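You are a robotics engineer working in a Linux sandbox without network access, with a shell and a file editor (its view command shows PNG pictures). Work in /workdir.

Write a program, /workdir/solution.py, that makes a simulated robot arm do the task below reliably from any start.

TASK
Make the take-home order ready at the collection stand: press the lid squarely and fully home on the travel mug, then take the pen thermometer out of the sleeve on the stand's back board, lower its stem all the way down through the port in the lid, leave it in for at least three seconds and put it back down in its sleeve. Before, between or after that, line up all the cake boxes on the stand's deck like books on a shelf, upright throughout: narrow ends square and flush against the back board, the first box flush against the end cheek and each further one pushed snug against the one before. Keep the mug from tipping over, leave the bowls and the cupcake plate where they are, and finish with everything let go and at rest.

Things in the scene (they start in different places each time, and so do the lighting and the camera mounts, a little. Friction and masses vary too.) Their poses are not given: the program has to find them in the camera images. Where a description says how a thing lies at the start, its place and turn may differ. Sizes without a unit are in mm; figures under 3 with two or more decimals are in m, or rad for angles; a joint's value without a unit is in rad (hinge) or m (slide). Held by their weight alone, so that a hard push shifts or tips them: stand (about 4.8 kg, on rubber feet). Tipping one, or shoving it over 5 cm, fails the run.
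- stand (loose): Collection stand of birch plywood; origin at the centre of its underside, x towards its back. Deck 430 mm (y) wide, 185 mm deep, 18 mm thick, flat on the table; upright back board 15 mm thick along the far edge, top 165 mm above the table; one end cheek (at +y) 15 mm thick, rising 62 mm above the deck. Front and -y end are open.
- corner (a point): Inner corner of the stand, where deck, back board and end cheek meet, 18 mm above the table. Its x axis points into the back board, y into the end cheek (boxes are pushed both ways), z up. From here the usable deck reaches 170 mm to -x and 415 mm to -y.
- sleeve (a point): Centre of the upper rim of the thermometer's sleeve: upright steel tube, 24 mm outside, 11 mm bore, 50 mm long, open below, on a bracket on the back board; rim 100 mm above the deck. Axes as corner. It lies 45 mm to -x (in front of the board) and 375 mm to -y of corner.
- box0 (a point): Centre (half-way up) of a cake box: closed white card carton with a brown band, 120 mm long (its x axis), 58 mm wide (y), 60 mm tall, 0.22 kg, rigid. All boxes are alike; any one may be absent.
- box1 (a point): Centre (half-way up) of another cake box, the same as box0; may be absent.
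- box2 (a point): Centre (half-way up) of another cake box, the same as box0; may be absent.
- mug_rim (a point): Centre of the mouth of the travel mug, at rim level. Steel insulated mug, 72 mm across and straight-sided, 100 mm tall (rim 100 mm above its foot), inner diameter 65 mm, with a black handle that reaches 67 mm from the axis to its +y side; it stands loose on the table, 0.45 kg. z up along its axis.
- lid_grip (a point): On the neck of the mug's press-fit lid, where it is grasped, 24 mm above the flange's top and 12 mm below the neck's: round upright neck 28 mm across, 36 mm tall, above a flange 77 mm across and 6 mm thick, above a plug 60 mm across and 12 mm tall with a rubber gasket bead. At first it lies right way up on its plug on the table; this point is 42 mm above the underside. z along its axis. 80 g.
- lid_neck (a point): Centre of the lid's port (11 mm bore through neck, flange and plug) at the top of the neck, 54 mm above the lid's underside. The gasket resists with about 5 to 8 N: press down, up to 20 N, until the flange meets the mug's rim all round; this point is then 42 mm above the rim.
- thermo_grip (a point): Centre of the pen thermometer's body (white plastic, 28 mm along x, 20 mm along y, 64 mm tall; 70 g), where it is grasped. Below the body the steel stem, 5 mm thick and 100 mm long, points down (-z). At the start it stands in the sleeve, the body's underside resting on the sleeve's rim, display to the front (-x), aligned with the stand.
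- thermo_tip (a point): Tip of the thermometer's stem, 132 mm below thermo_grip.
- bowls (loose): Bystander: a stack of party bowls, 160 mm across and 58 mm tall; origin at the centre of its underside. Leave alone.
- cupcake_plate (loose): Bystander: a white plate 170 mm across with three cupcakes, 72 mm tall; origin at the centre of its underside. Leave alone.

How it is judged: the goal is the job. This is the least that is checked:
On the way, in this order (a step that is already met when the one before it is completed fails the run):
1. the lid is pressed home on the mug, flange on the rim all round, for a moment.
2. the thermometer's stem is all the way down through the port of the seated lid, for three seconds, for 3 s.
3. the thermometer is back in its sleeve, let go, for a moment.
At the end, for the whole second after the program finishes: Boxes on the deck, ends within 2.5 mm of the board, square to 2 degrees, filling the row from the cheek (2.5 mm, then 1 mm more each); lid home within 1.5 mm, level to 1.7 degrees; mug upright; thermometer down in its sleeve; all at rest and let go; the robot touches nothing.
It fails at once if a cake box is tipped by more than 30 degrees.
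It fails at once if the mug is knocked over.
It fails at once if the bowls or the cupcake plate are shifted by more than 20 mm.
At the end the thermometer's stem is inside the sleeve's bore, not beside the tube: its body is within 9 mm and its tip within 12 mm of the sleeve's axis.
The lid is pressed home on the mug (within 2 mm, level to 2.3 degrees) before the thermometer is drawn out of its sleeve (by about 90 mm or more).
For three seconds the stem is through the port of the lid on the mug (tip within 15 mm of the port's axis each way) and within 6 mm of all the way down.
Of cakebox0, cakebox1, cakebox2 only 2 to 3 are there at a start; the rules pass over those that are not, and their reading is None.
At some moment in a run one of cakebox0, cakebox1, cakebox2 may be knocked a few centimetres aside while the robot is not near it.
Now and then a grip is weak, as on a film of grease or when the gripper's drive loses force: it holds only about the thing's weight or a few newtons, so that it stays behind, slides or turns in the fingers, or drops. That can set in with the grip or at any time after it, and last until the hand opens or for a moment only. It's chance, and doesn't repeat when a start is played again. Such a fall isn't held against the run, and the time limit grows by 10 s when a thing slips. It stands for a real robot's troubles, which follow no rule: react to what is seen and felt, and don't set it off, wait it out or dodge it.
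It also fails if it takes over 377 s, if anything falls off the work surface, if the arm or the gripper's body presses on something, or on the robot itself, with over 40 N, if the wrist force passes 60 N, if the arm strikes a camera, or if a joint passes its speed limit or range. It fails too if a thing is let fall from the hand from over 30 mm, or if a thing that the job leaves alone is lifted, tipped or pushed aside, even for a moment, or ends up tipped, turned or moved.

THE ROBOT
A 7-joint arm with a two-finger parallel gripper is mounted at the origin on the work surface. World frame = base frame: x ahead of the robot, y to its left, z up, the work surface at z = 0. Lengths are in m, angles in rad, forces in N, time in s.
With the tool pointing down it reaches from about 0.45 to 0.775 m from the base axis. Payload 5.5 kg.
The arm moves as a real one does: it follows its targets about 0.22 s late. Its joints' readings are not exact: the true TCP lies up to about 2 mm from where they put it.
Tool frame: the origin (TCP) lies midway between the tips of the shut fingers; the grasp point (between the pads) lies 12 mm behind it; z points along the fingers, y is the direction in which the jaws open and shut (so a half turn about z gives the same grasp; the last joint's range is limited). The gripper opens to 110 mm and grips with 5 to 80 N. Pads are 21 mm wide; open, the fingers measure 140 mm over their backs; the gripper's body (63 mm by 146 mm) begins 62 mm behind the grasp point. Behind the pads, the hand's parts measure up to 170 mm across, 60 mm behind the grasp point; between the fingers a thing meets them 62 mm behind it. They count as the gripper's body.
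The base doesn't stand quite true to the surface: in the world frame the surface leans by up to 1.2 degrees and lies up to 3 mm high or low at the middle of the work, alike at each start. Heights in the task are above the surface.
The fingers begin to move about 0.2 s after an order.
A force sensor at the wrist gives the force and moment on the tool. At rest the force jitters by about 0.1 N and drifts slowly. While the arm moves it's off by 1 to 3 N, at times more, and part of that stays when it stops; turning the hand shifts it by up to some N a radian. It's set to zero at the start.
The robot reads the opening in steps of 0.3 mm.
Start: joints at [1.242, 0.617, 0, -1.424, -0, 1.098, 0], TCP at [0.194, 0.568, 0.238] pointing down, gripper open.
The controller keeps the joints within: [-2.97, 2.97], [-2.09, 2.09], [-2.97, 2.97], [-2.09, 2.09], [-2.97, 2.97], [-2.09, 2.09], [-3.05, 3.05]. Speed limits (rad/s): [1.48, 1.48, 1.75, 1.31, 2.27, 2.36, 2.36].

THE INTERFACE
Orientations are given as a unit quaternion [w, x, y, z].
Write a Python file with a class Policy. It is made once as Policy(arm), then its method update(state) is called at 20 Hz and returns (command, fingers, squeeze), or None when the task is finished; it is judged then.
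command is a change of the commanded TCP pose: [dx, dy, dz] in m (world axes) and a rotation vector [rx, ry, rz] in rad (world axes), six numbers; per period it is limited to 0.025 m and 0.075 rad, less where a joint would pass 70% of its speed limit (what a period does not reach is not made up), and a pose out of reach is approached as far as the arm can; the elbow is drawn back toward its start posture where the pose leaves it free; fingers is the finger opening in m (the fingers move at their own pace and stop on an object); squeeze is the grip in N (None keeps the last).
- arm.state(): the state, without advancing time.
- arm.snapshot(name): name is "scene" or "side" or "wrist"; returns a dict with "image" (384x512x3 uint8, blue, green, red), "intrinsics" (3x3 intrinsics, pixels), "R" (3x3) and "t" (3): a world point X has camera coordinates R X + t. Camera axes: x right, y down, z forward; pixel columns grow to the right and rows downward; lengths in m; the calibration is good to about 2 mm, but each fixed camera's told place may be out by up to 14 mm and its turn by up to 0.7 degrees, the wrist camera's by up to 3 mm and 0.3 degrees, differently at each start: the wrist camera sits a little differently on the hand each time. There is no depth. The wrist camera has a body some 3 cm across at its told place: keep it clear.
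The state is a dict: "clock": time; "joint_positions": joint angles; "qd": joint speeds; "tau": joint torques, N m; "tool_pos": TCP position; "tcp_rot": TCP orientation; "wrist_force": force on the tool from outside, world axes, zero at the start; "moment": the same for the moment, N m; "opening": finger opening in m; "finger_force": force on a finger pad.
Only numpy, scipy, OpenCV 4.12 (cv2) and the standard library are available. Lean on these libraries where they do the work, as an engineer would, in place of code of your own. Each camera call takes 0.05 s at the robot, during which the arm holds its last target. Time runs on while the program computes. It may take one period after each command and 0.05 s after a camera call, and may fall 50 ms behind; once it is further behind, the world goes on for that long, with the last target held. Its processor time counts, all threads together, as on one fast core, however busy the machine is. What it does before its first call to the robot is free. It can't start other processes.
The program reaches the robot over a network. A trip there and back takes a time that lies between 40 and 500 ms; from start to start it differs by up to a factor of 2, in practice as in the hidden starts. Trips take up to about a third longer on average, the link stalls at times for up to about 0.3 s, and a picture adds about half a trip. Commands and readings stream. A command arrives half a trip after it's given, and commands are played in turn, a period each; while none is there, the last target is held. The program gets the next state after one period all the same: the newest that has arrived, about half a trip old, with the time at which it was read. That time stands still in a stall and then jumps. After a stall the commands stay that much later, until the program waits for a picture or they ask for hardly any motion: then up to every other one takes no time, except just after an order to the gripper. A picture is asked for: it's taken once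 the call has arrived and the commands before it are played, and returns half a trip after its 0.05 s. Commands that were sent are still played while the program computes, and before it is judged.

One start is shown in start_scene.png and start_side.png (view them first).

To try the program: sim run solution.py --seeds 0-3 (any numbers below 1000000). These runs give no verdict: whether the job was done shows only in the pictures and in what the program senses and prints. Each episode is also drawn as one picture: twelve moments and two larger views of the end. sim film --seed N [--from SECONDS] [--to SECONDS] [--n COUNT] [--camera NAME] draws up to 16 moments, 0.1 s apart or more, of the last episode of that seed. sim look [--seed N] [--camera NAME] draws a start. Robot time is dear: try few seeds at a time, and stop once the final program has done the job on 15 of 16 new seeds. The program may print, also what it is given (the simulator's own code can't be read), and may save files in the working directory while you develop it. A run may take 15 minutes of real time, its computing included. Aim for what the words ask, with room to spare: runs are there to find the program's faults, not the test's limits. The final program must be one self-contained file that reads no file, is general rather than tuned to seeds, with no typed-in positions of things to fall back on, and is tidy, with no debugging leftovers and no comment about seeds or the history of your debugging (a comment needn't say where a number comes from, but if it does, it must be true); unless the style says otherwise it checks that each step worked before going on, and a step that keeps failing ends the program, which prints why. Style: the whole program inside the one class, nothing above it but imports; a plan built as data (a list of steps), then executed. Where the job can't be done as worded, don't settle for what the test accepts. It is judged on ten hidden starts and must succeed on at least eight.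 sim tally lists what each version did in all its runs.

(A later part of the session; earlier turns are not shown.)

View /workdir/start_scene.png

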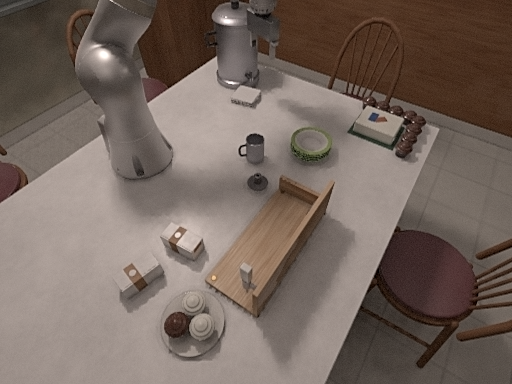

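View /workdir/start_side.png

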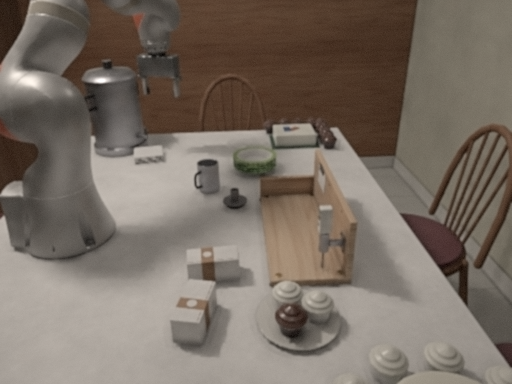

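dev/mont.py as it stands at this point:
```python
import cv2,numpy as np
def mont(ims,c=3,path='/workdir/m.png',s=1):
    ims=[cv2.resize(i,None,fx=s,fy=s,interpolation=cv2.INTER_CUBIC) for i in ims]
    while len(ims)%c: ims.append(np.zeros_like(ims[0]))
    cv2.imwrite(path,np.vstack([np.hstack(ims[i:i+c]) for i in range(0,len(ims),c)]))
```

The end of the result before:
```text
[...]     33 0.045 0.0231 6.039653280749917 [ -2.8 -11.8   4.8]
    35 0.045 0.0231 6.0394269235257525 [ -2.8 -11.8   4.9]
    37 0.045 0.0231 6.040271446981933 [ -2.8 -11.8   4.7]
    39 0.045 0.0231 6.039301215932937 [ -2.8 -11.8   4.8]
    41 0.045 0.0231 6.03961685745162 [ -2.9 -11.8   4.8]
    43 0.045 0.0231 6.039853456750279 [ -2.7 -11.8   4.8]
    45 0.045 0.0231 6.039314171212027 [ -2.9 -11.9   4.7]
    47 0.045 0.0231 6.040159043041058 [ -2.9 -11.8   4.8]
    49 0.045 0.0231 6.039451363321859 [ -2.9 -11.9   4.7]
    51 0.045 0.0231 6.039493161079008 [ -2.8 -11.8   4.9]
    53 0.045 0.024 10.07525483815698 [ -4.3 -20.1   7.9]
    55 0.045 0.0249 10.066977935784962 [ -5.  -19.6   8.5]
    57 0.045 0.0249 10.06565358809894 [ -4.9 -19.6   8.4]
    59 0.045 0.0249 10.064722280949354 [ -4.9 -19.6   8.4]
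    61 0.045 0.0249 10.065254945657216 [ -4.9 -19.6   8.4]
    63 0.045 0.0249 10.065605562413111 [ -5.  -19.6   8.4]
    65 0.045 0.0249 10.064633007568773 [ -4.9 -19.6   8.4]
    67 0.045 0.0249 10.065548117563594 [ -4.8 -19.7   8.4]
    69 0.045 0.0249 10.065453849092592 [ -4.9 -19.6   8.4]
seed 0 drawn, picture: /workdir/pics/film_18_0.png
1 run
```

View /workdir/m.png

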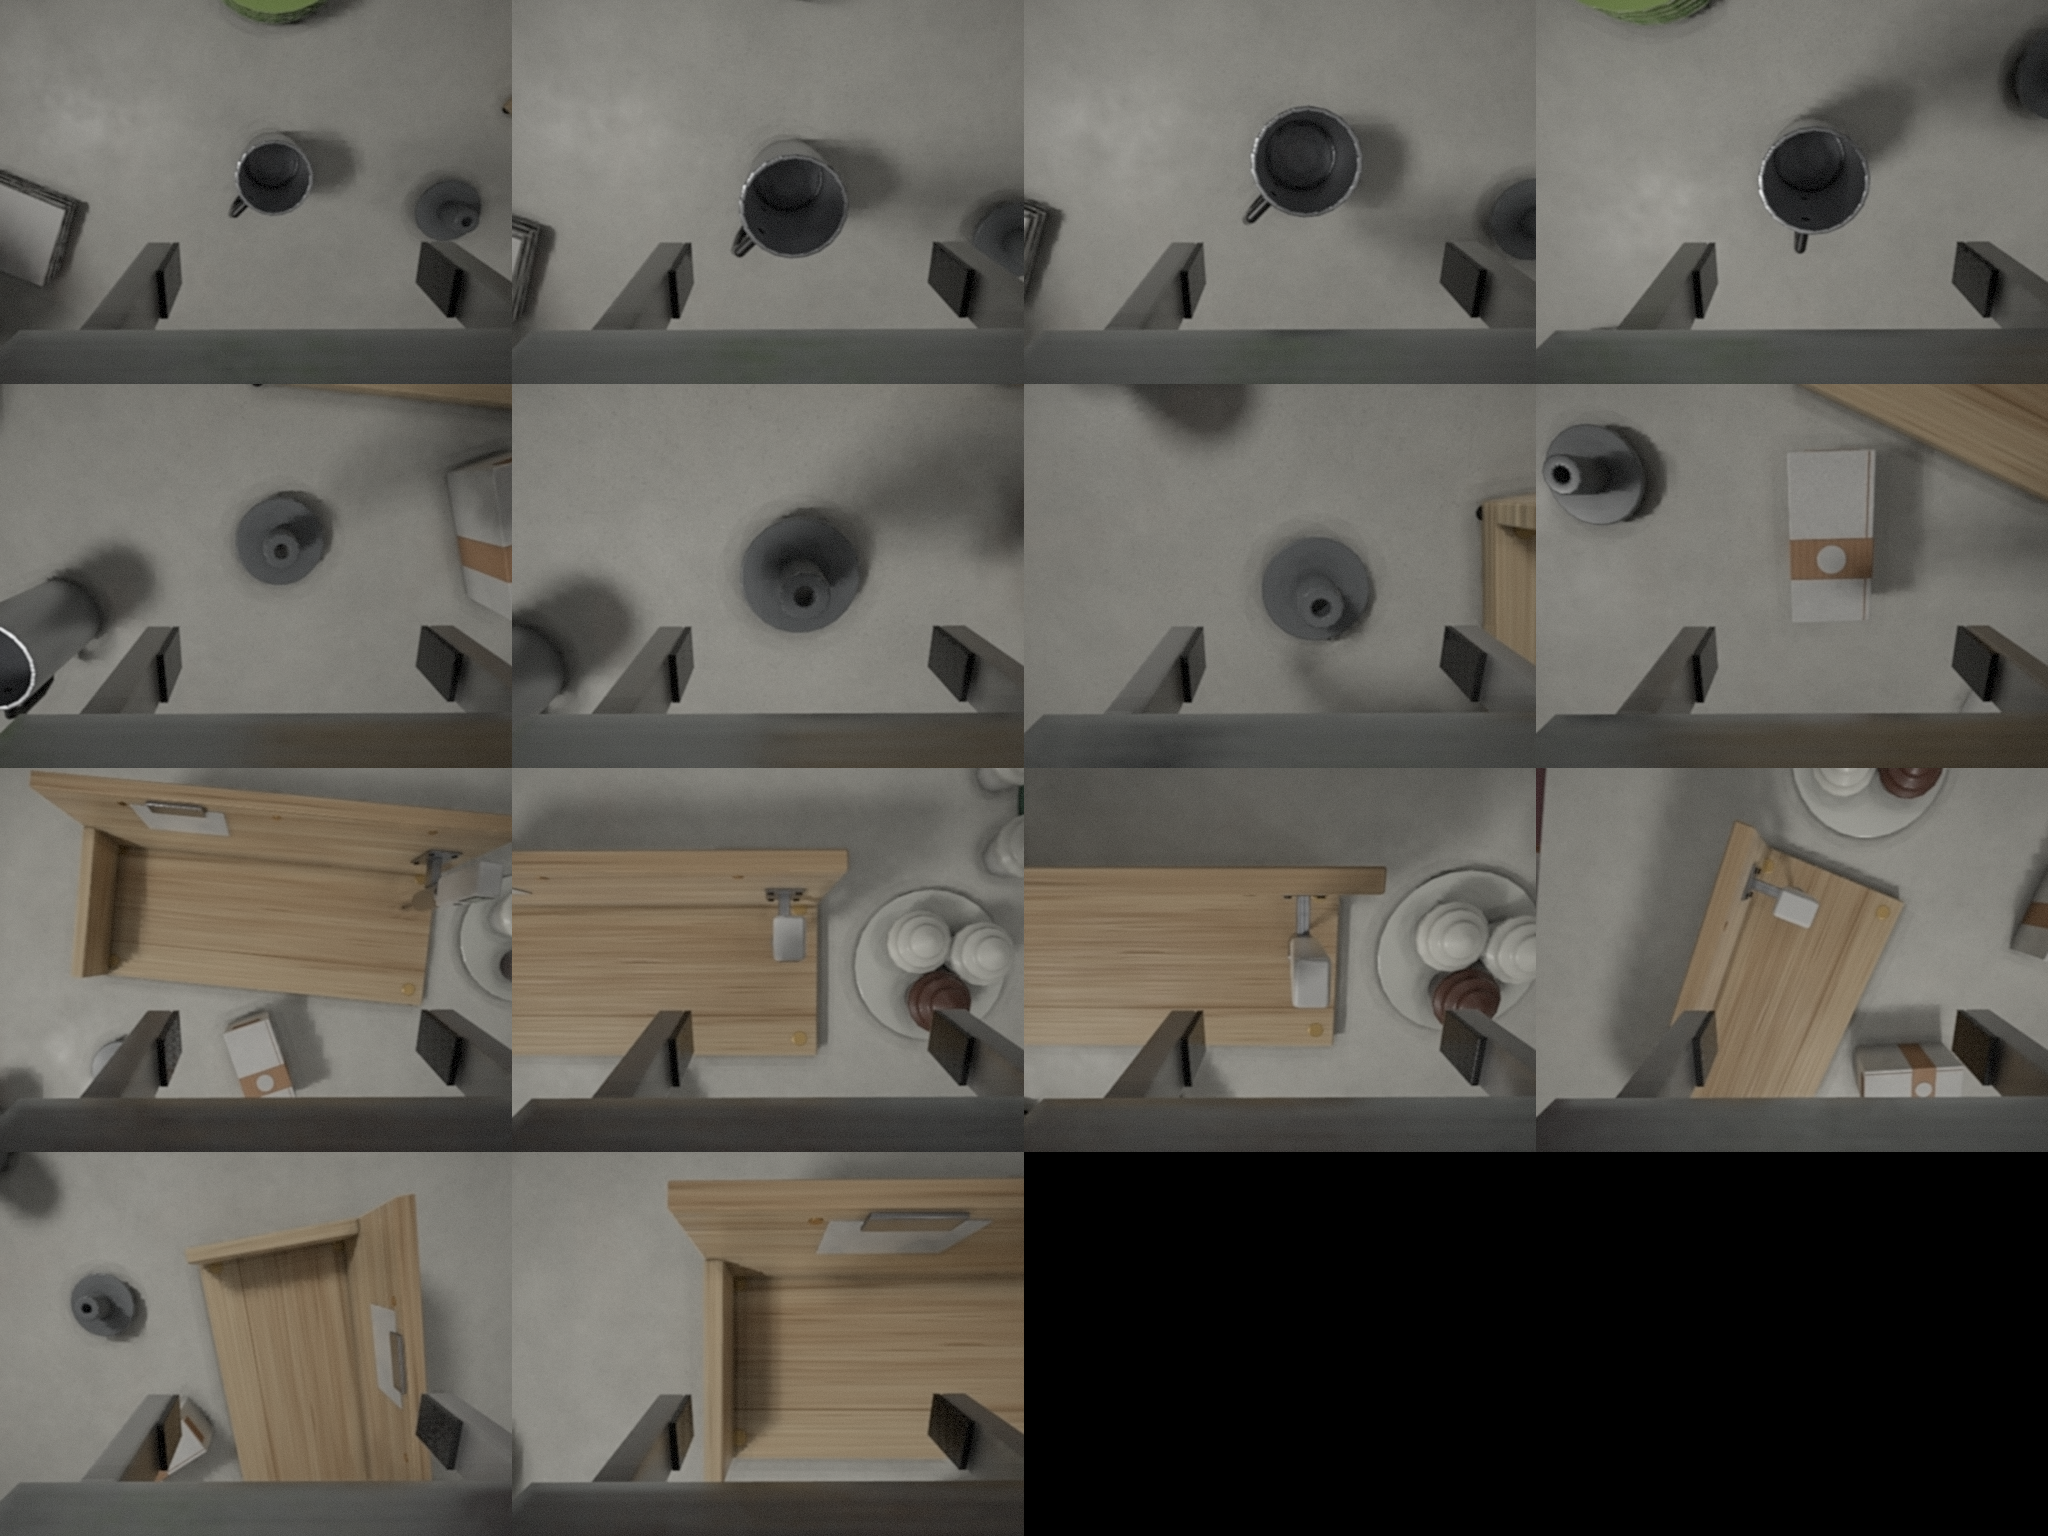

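```bash
cd /workdir/dev; python3 -c "
import pickle,numpy as np,cv2
from mont import *
from scipy.spatial.transform import Rotation as Ro
np.set_printoptions(precision=4,suppress=True,linewidth=200)
sh,log=pickle.load(open('data/p1.pkl','rb'))
for a in sh: print(a['st']['clock'],a['st']['tool_pos'],a['st']['joint_positions'])
z=lambda im,u,v,w=100:cv2.resize(np.clip(im[v-w:v+w,u-w:u+w]*1.5,0,255).astype('u1'),(660,660),interpolation=cv2.INTER_CUBIC)
ims=[z(sh[7]['image'],295,150),z(sh[2]['image'],282,160,70),z(sh[5]['image'],290,190,70),z(sh[9]['image'],275,160,50),z(sh[10]['image'],285,190,70),z(sh[8]['image'],440,110,70)]
mont(ims,3)
S=[pickle.load(open(f'data/s{i}.pkl','rb'))[2] for i in range(16)]
a=sh[5];T=np.eye(4);T[:3,:3]=Ro.from_quat(a['st']['tcp_rot'],scalar_first=True).as_matrix();T[:3,3]=a['st']['tool_pos']
P=a['intrinsics']@np.c_[a['R'],a['t']]@T
im=np.mean([s['image'] for s in S],0)
im=cv2.resize((im*1.4).clip(0,255).astype('u1'),None,fx=4,fy=4,interpolation=cv2.INTER_CUBIC)
for x in(-.0105,.0105):
 for y in(-.0702,-.0552,.0552,.0702):
  for zz in(0,-.024,-.05):
   p=P@[x,y,zz,1];p=(p[:2]/p[2]+.5)*4-.5;cv2.circle(im,tuple(p.round().astype(int).tolist()),3,(0,0,255),-1)
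cv2.imwrite('/workdir/m2.png',im[880:,200:])
"
```

View /workdir/m.png

View /workdir/m2.png

```text
2.5167 [0.36 0.33 0.25] [ 0.8565  0.3754 -0.1429 -1.774   0.0622  0.9966  0.0895]
3.85 [0.36 0.33 0.16] [ 0.816   0.5129 -0.094  -1.8448  0.0651  0.7869  0.0881]
5.1583 [0.33 0.31 0.16] [ 0.8441  0.4053 -0.0946 -2.0307  0.0375  0.6088  0.1293]
7.0167 [0.34 0.33 0.16] [ 0.9094  0.4915 -0.1736 -1.8884  0.1173  0.7714  0.6717]
9.1083 [0.41  0.127 0.16 ] [ 0.4537  0.4142 -0.1826 -2.0177  0.1112  0.719   0.2023]
10.4083 [0.42   0.127  0.0801] [ 0.4051  0.5988 -0.1354 -2.0132  0.1488  0.5387  0.165 ]
13.4 [0.43  0.127 0.1  ] [ 0.1418  0.5709  0.1782 -1.9837 -0.1702  0.601  -0.8669]
15.8917 [ 0.41  -0.065  0.15 ] [-0.0722  0.4067 -0.1001 -2.0626  0.0633  0.6751 -0.5137]
18.0 [ 0.55  -0.075  0.3  ] [-0.0755  0.3178 -0.0979 -1.7335  0.095   0.847  -0.219 ]
19.9667 [ 0.6   -0.245  0.24 ] [-0.3836  0.5861 -0.0558 -1.4955  0.1499  0.8286 -0.415 ]
21.2667 [ 0.631  -0.2451  0.2136] [-0.3373  0.7985 -0.0667 -1.1748  0.0623  1.1415 -0.3084]
24.3667 [ 0.616  -0.2001  0.2736] [-0.1978  0.6871 -0.1812 -1.2191  0.096   1.2274  0.9307]
29.75 [0.626  0.0499 0.2735] [-0.0656  0.648   0.2165 -1.2893 -0.1094  1.207  -1.1543]
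33.1167 [0.626  0.0799 0.1736] [ 0.2818  0.6289 -0.1694 -1.6422  0.0476  0.5967  0.2226]
```

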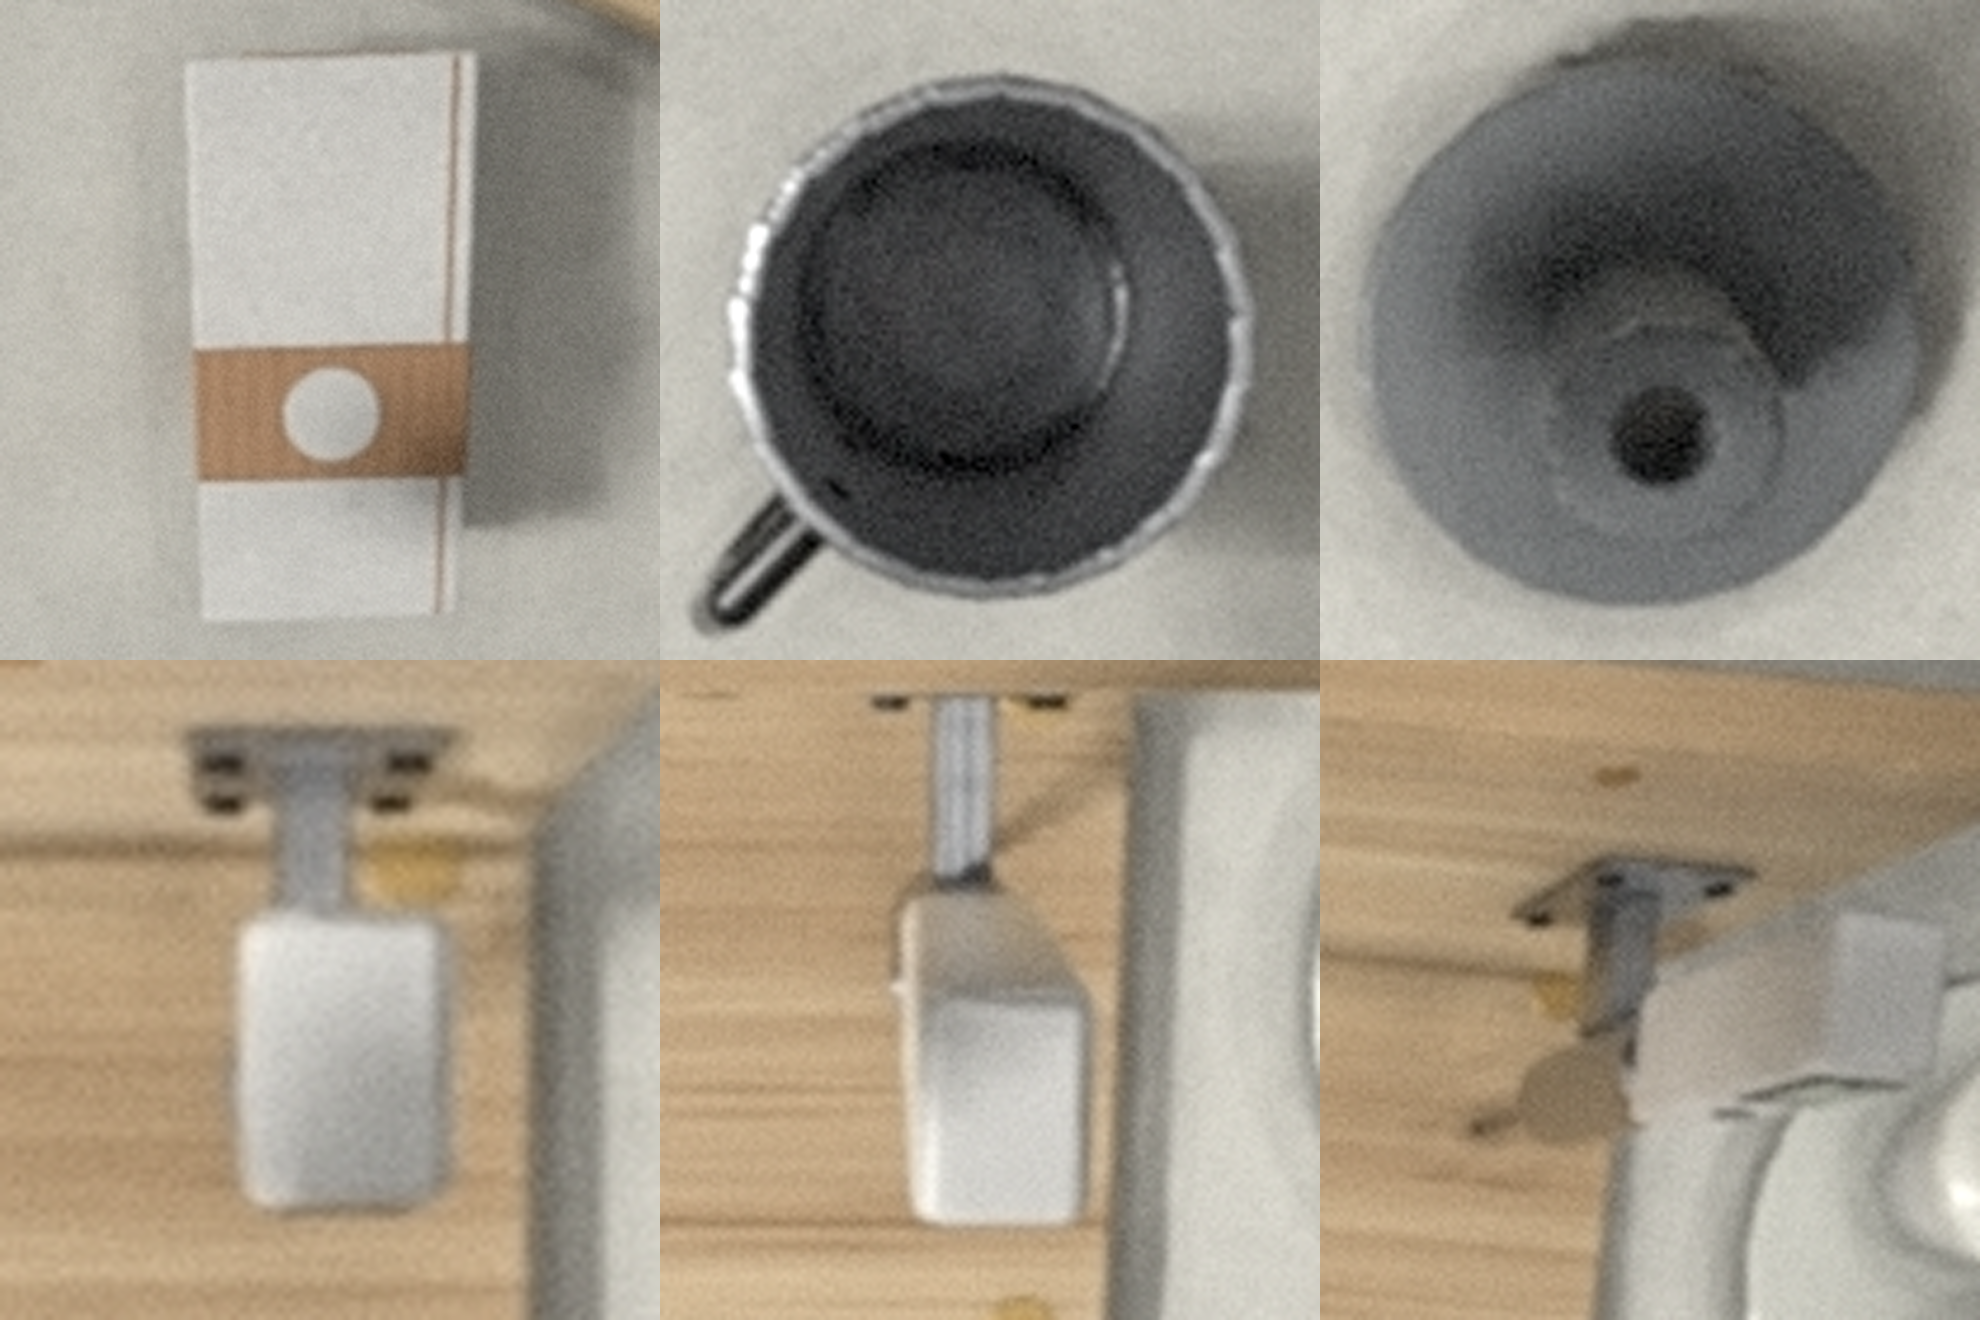

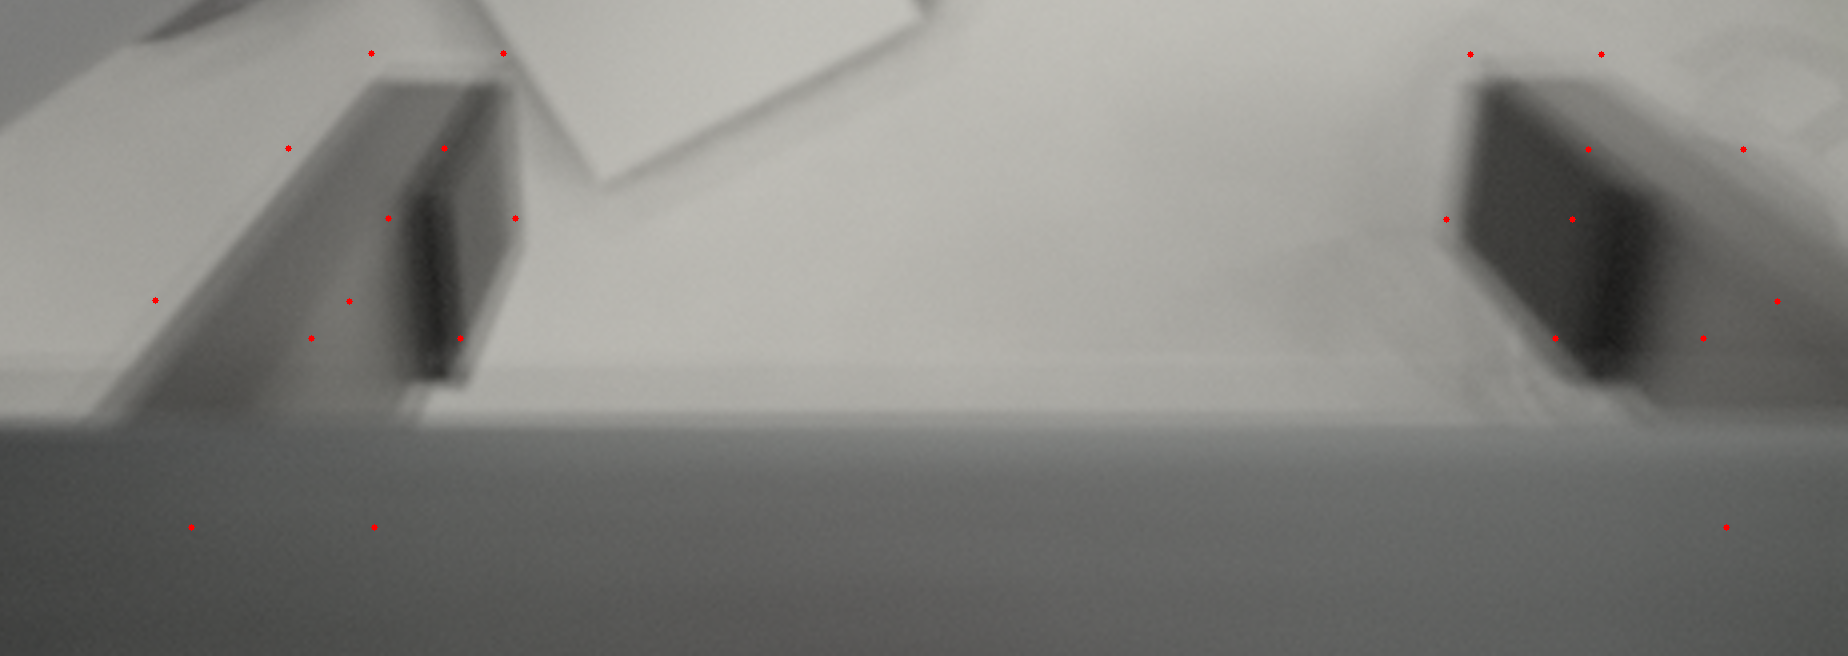

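```bash
cd /workdir/dev; cat > b0.py <<'E'
import pickle,numpy as np,cv2,itertools
from mont import *
from scipy.spatial.transform import Rotation as Ro
from scipy.optimize import least_squares
from scipy.ndimage import gaussian_filter1d
np.set_printoptions(precision=4,suppress=True,linewidth=200)
def T(p,r=(0,0,0)):
    M=np.eye(4);M[:3,:3]=Ro.from_rotvec(r).as_matrix();M[:3,3]=p;return M
def corners(lo,hi): return np.array(list(itertools.product(*zip(lo,hi))))
def edges(lo,hi,step=.006):
    c=corners(lo,hi);P=[];D=[]
    for i,j in itertools.combinations(range(8),2):
        if i^j in(1,2,4):
            L=np.linalg.norm(c[j]-c[i]);n=max(int(L/step),1);u=(np.arange(n)+.5)/n
            P.append(c[i]+np.outer(u,c[j]-c[i]));D.append(np.tile((c[j]-c[i])/L,(n,1)))
    return np.vstack(P),np.vstack(D)
ST=[((-.17,-.415,0),(.015,.015,.018)),((0,-.415,0),(.015,.015,.165)),((-.17,0,0),(0,.015,.08))]
def proj(K,M,P):
    X=P@M[:3,:3].T+M[:3,3];x=X[:,:2]/X[:,2:]
    x=x*(1+K[3]*(x**2).sum(1,keepdims=True));return x*K[0]+K[1:3]
sh=pickle.load(open('data/p0.pkl','rb'))[0][4:9]+pickle.load(open('data/p1.pkl','rb'))[0][6:]
for a in sh:
    im=a['image'].astype('f4');b=cv2.blur(im,(7,7));k=np.percentile(b[:240,:,2]/b[:240,:,0],10)
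    a['w']=im[...,2]-k*im[...,0];a['M']=np.eye(4);a['M'][:3,:3]=a['R'];a['M'][:3,3]=a['t']
    print(a['R'].shape, k)
K0=np.array([325.9548,255.9408,195.5451,0])
def cam(x,a): return K0+x[12:16]*[100,100,100,1],T(x[6:9],x[9:12])@a['M']@T(x[:3],x[3:6])
P,D=[np.vstack(z) for z in zip(*[edges(*b) for b in ST])]
def match(x,a,r):
    K,M=cam(x,a);uv=proj(K,M,P);t=proj(K,M,P+D*1e-4)-uv;t/=np.linalg.norm(t,axis=1)[:,None];n=t[:,::-1]*[1,-1]
    m=np.zeros((384,512),'f4')
    for b in ST: cv2.fillConvexPoly(m,cv2.convexHull((proj(K,M,corners(*b))*16).round().astype('i4')),1,cv2.LINE_8,4)
    S=lambda im,q:cv2.remap(im,q.astype('f4'),None,cv2.INTER_LINEAR)
    s=S(m,uv[:,None]+n[:,None]*np.array([-1.5,1.5])[:,None]);sg=s[:,1]-s[:,0]
    ok=(abs(sg)>.85)&(uv>8).all(1)&(uv[:,0]<504)&((uv[:,1]<235)|((uv[:,1]<320)&(abs(uv[:,0]-297)<105)))
    uv,n,t=uv[ok],n[ok]*np.sign(sg[ok])[:,None],t[ok]
    if not len(uv): return P[ok],uv,n
    o=np.arange(-r-2,r+2.01,.25);pr=sum(S(a['w'],uv[:,None]+j*t[:,None]+n[:,None]*o[:,None]) for j in(-1.5,0,1.5))/3
    g=gaussian_filter1d(pr,4,axis=1,order=1)*4;i=g.argmax(1);good=(g.max(1)>3)&(abs(o[i])<r)
    return P[ok][good],(uv+n*o[i][:,None])[good],n[good]
x=np.zeros(16);x[:6]=[.723,.121,0,0,0,-.098]
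for free in (12,15,16):
  for r in(10,5,3,3):
    ms=[match(x,a,r) for a in sh]
    def res(y):
        z=x.copy();z[:free]=y
        return np.concatenate([((proj(*cam(z,a),p)-q)*n).sum(1) for a,(p,q,n) in zip(sh,ms)])
    o=least_squares(res,x[:free],loss='cauchy',f_scale=r/6,x_scale=.01);x[:free]=o.x
  print(free,x,len(o.fun),np.median(abs(o.fun)),np.median(o.fun))
ims=[]
for a,(p,q,n) in zip(sh,ms):
    im=a['image'].copy();e=((proj(*cam(x,a),p)-q)*n).sum(1)
    for u,nn,ee in zip(q,n,e): cv2.line(im,tuple(u.round().astype(int).tolist()),tuple((u+nn*ee*15).round().astype(int).tolist()),(0,0,255))
    ims.append(im)
mont(ims,4)
a=sh[-1];H=np.eye(4);H[:3,:3]=Ro.from_quat(a['st']['tcp_rot'],scalar_first=True).as_matrix();H[:3,3]=a['st']['tool_pos']
K,_=cam(x,a);M=T(x[6:9],x[9:12])@a['M']@H
im=cv2.resize((a['image']*1.6).clip(0,255).astype('u1'),None,fx=4,fy=4,interpolation=cv2.INTER_CUBIC)
for p in proj(K,M,np.array(list(itertools.product((-.0105,.0105),(-.0701,-.0551,.0551,.0701),(0,-.024,-.05))))):
    cv2.circle(im,tuple(((p+.5)*4-.5).round().astype(int).tolist()),3,(0,0,255),-1)
cv2.imwrite('/workdir/m2.png',im[880:,200:])
E
python3 b0.py | tail -3
```

View /workdir/m.png

View /workdir/m2.png

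```text
12 [ 0.731   0.1216  0.0019 -0.0146 -0.0101 -0.1033  0.0022  0.0025  0.0005 -0.005  -0.0039 -0.0057  0.      0.      0.      0.    ] 1579 0.2509518172245371 -0.016090458190812423
15 [ 0.731   0.1218  0.0034 -0.0111 -0.0088 -0.1034  0.0018  0.0014  0.0057 -0.0098 -0.0006 -0.0053  0.0419 -0.0081 -0.0084  0.    ] 1583 0.24453612895579074 -0.012794954756446654
16 [ 0.731   0.1218  0.0035 -0.0111 -0.0088 -0.1034  0.0018  0.0014  0.0057 -0.0101 -0.0005 -0.0052  0.0402 -0.0081 -0.0093  0.0011] 1586 0.24723345715853218 -0.010921213160279374
```

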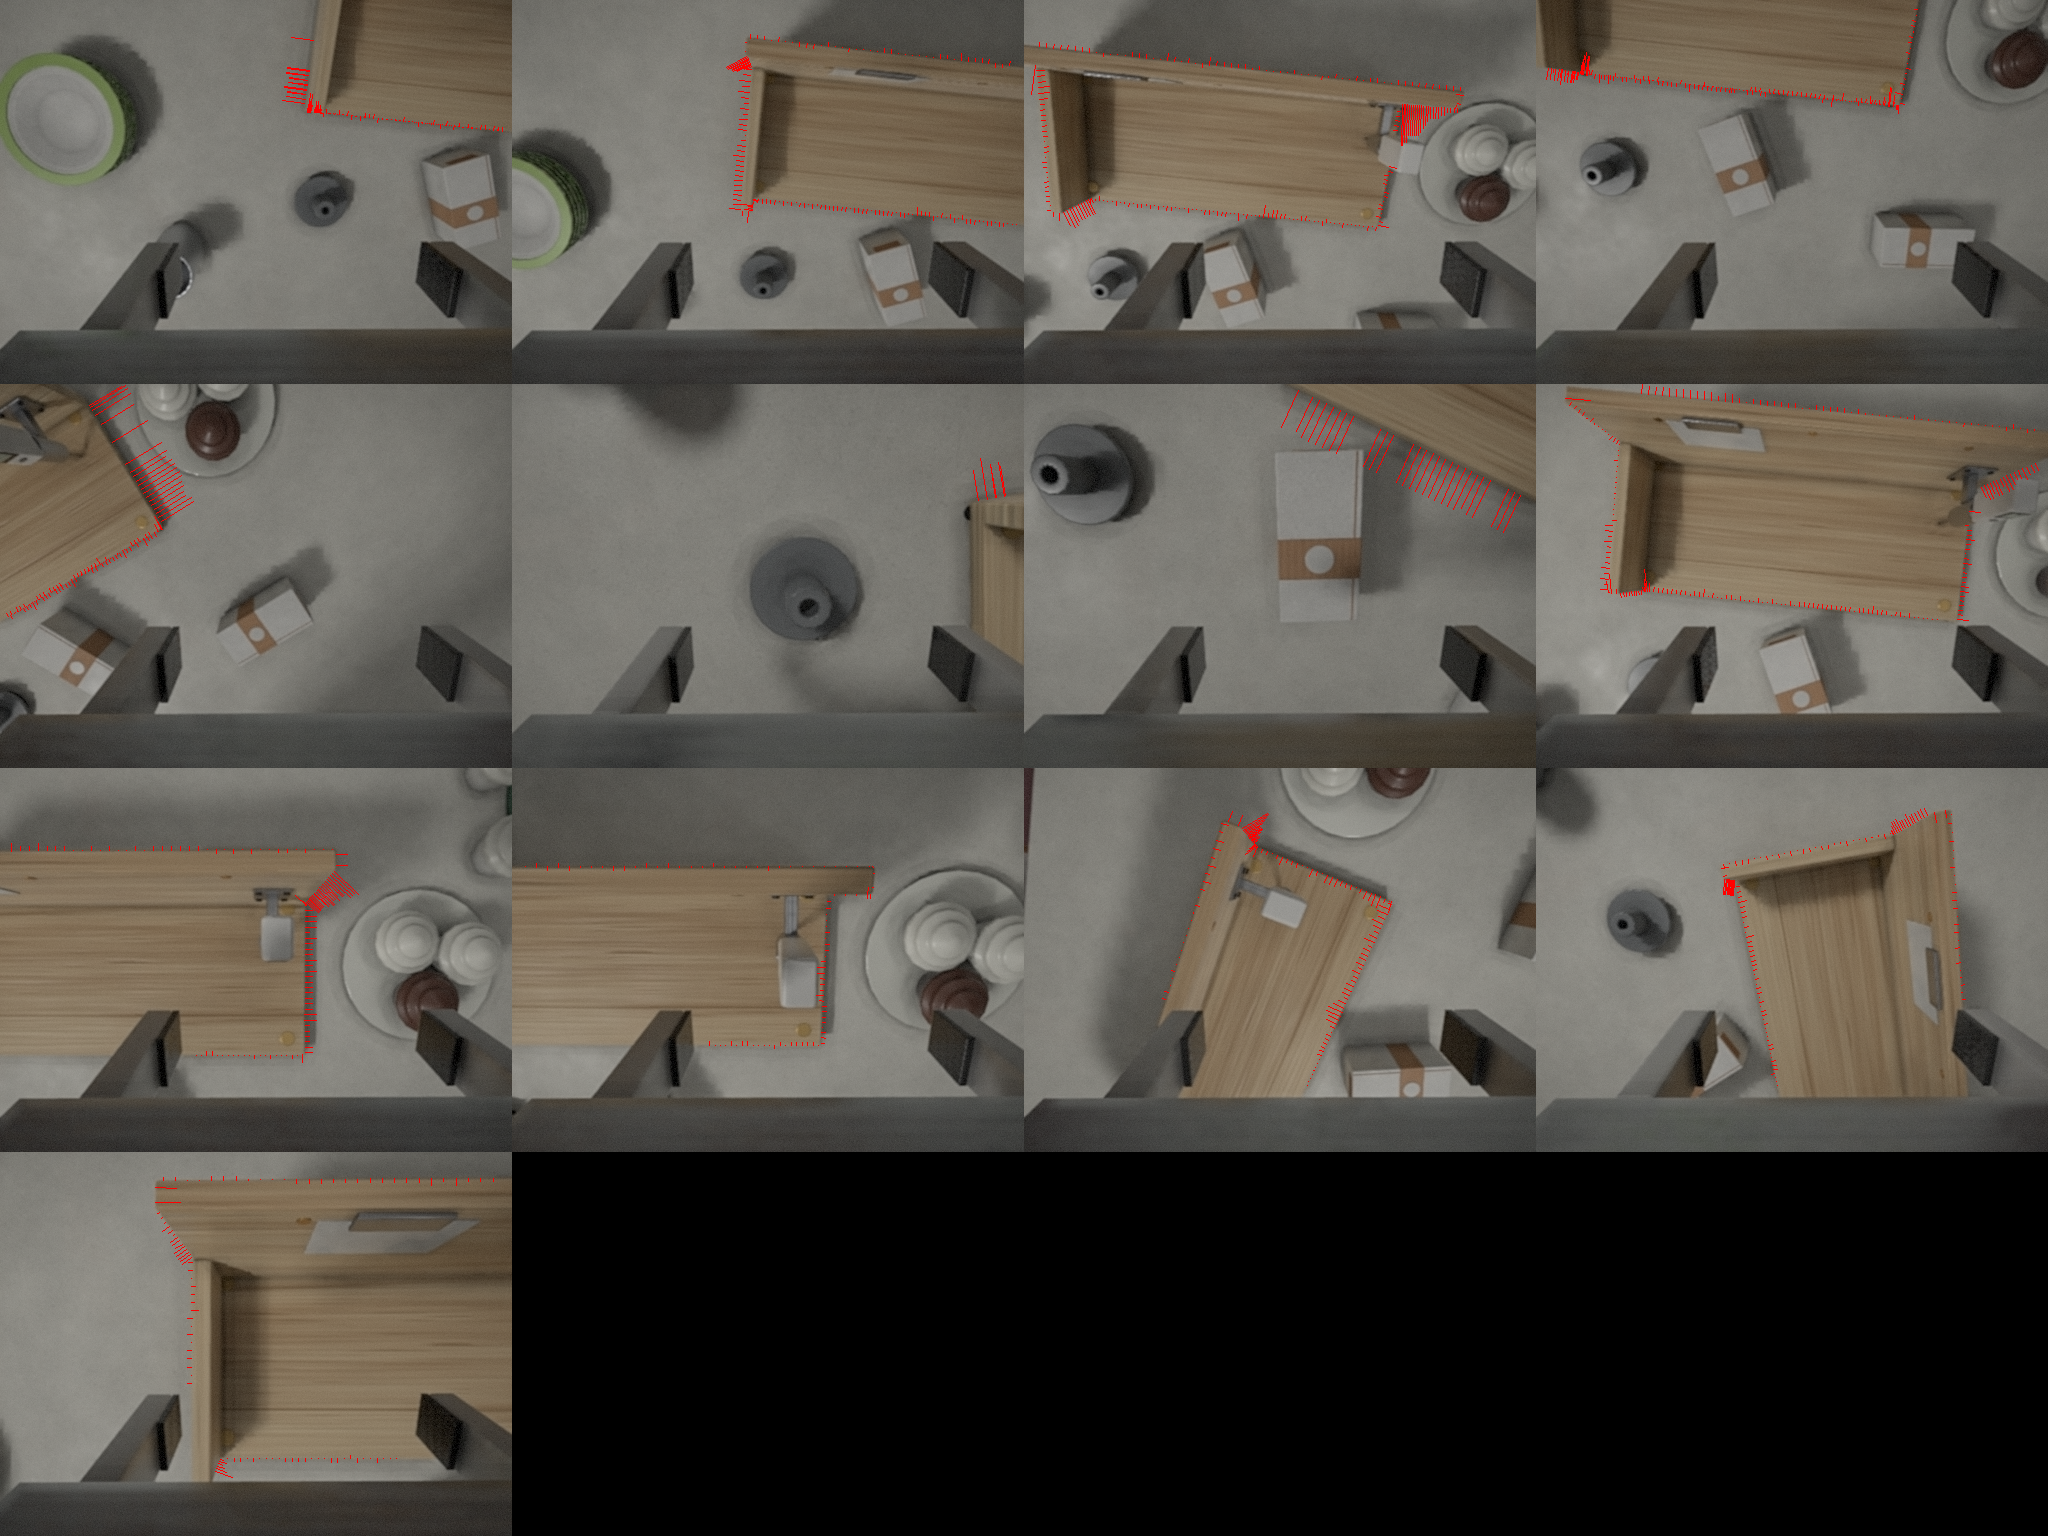

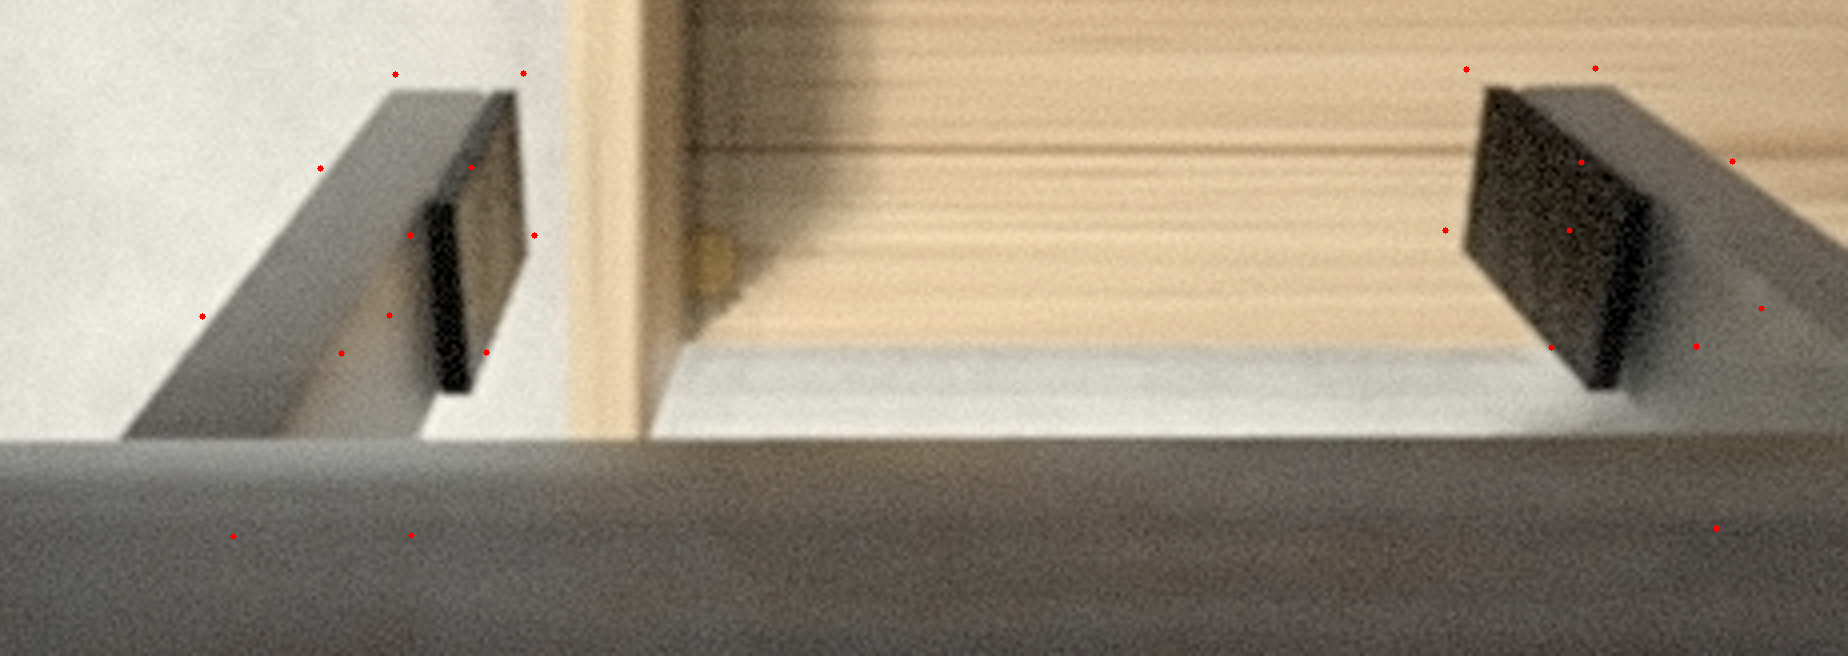

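```bash
cd /workdir/dev; python3 - <<'E'
s=open('b0.py').read()
s=s[:s.index('x=np.zeros(16)')].replace("print(a['R'].shape, k)","a['g']=im.mean(2);H=np.eye(4);H[:3,:3]=Ro.from_quat(a['st']['tcp_rot'],scalar_first=True).as_matrix();H[:3,3]=a['st']['tool_pos'];a['H']=H")
s=s.replace("ST=[((-.17,-.415,0),(.015,.015,.018)),((0,-.415,0),(.015,.015,.165)),((-.17,0,0),(0,.015,.08))]","ST=[((-.17,-.415,0.003),(.015,.015,.018)),((0,-.415,0.018),(.015,.015,.165)),((-.17,0,0.018),(0,.015,.08))]")
s=s.replace("return P[ok],uv,n","return np.where(ok)[0],uv,n").replace("return P[ok][good]","return np.where(ok)[0][good]")
s+='''
B=np.concatenate([[i]*len(edges(*b)[0]) for i,b in enumerate(ST)]);lo=np.array([b[0] for b in ST])[B];hi=np.array([b[1] for b in ST])[B];U=(P-lo)/(hi-lo)
def shape(d): d=d.reshape(3,2,3)*1e-3; return P+d[B,0]*(1-U)+d[B,1]*U
def fing(d,op):
    w,tz,L,th,w2=np.array([10.5,0,28,15,10.5])*1e-3+d*1e-3;u=np.linspace(.15,.85,8)[:,None];Pp=[];Dd=[]
    for s in(1,-1):
        y=s*op/2;yo=y+s*th
        for p,q in[((-w,y,tz),(-w,yo,tz)),((-w,y,tz),(w,y,tz)),((w,y,tz),(w,y,-L)),((-w2,yo,tz),(-w2,yo,-.025))]:
            p=np.array(p);q=np.array(q);Pp.append(p+u*(q-p));Dd.append(np.tile((q-p)/np.linalg.norm(q-p),(8,1)))
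    return np.vstack(Pp),np.vstack(Dd)
def fcam(x,a): return K0+x[12:16]*[100,100,100,1],T(x[6:9],x[9:12])@a['M']@a['H']
def fmatch(x,a,r):
    K,M=fcam(x,a);P,D=fing(x[34:39],a['st']['opening']);uv=proj(K,M,P);t=proj(K,M,P+D*1e-4)-uv;t/=np.linalg.norm(t,axis=1)[:,None];n=t[:,::-1]*[1,-1]
    S=lambda im,q:cv2.remap(im,q.astype('f4'),None,cv2.INTER_LINEAR)
    o=np.arange(-r-2,r+2.01,.25);pr=sum(S(a['g'],uv[:,None]+j*t[:,None]+n[:,None]*o[:,None]) for j in(-1.5,0,1.5))/3
    g=abs(gaussian_filter1d(pr,4,axis=1,order=1))*4;i=g.argmax(1);good=(g.max(1)>3)&(abs(o[i])<r)&(uv[:,0]<505)
    return np.where(good)[0],(uv+n*o[i][:,None])[good],n[good]
for name,fr in(('base',list(range(12))),('shape',list(range(12))+list(range(16,39))),('K',list(range(15))+list(range(16,39)))):
  x=np.zeros(39);x[:12]=[0.731,0.1216,0.0019,-0.0146,-0.0101,-0.1033,0.0022,0.0025,0.0005,-0.005,-0.0039,-0.0057]
  for r in(5,3,3):
    ms=[match(x,a,r) for a in sh];fs=[fmatch(x,a,r) for a in sh[::3]]
    def res(y):
        z=x.copy();z[fr]=y;Q=shape(z[16:34])
        return np.concatenate([((proj(*cam(z,a),Q[p])-q)*n).sum(1) for a,(p,q,n) in zip(sh,ms)]+[((proj(*fcam(z,a),fing(z[34:],a['st']['opening'])[0][p])-q)*n).sum(1) for a,(p,q,n) in zip(sh[::3],fs)]+[z[16:]*.5])
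    o=least_squares(res,x[fr],loss='cauchy',f_scale=r/6,x_scale='jac');x[fr]=o.x
  print(name,x[:16],'\\n',x[16:34].reshape(3,6).round(1),x[34:],len(o.fun),np.median(abs(o.fun)),np.median(abs(o.fun[-300:])))
  if name=='shape':
    ims=[]
    for a,(p,q,n) in zip(sh,ms):
      im=a['image'].copy();e=((proj(*cam(x,a),shape(x[16:34])[p])-q)*n).sum(1)
      for u,nn,ee in zip(q,n,e): cv2.line(im,tuple(u.round().astype(int).tolist()),tuple((u+nn*ee*15).round().astype(int).tolist()),(0,0,255))
      ims.append(im)
    mont(ims[:12],4)
'''
open('b1.py','w').write(s)
E
python3 b1.py
```

View /workdir/m.png

```text
base [ 0.7312  0.1218  0.0014 -0.013  -0.0102 -0.103   0.0019  0.0032 -0.0006 -0.0045 -0.0028 -0.0051  0.      0.      0.      0.    ] 
 [[0. 0. 0. 0. 0. 0.]
 [0. 0. 0. 0. 0. 0.]
 [0. 0. 0. 0. 0. 0.]] [0. 0. 0. 0. 0.] 1924 0.25374633142486835 0.2562651374082261
shape [ 0.7314  0.1216  0.0035 -0.0149 -0.0142 -0.1033  0.0018  0.0027  0.001  -0.0037 -0.0028 -0.0054  0.      0.      0.      0.    ] 
 [[-0.7  0.4  5.4  0.  -0.6 -0. ]
 [ 0.7  0.6  0.   0.1 -0.6 -1.4]
 [-0.2  0.7  0.  -0.  -0.4  0.3]] [-0.039  -2.087   0.0031 -0.7519 -0.1848] 1942 0.2001006680168157 0.015383038887452296
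K [ 0.732   0.1217  0.0035 -0.0135 -0.0174 -0.1034  0.0018  0.0018  0.0048 -0.0089 -0.002  -0.0054  0.038  -0.002  -0.0091  0.    ] 
 [[-1.1  0.2  8.   0.  -0.3 -0. ]
 [ 0.7  0.4 -0.   0.4 -0.4 -0.5]
 [-0.3  0.5 -0.   0.  -0.3  0.4]] [-0.05   -4.0276 -0.0029 -0.7748 -0.1156] 1944 0.15159119378806318 0.01884772035667735
```

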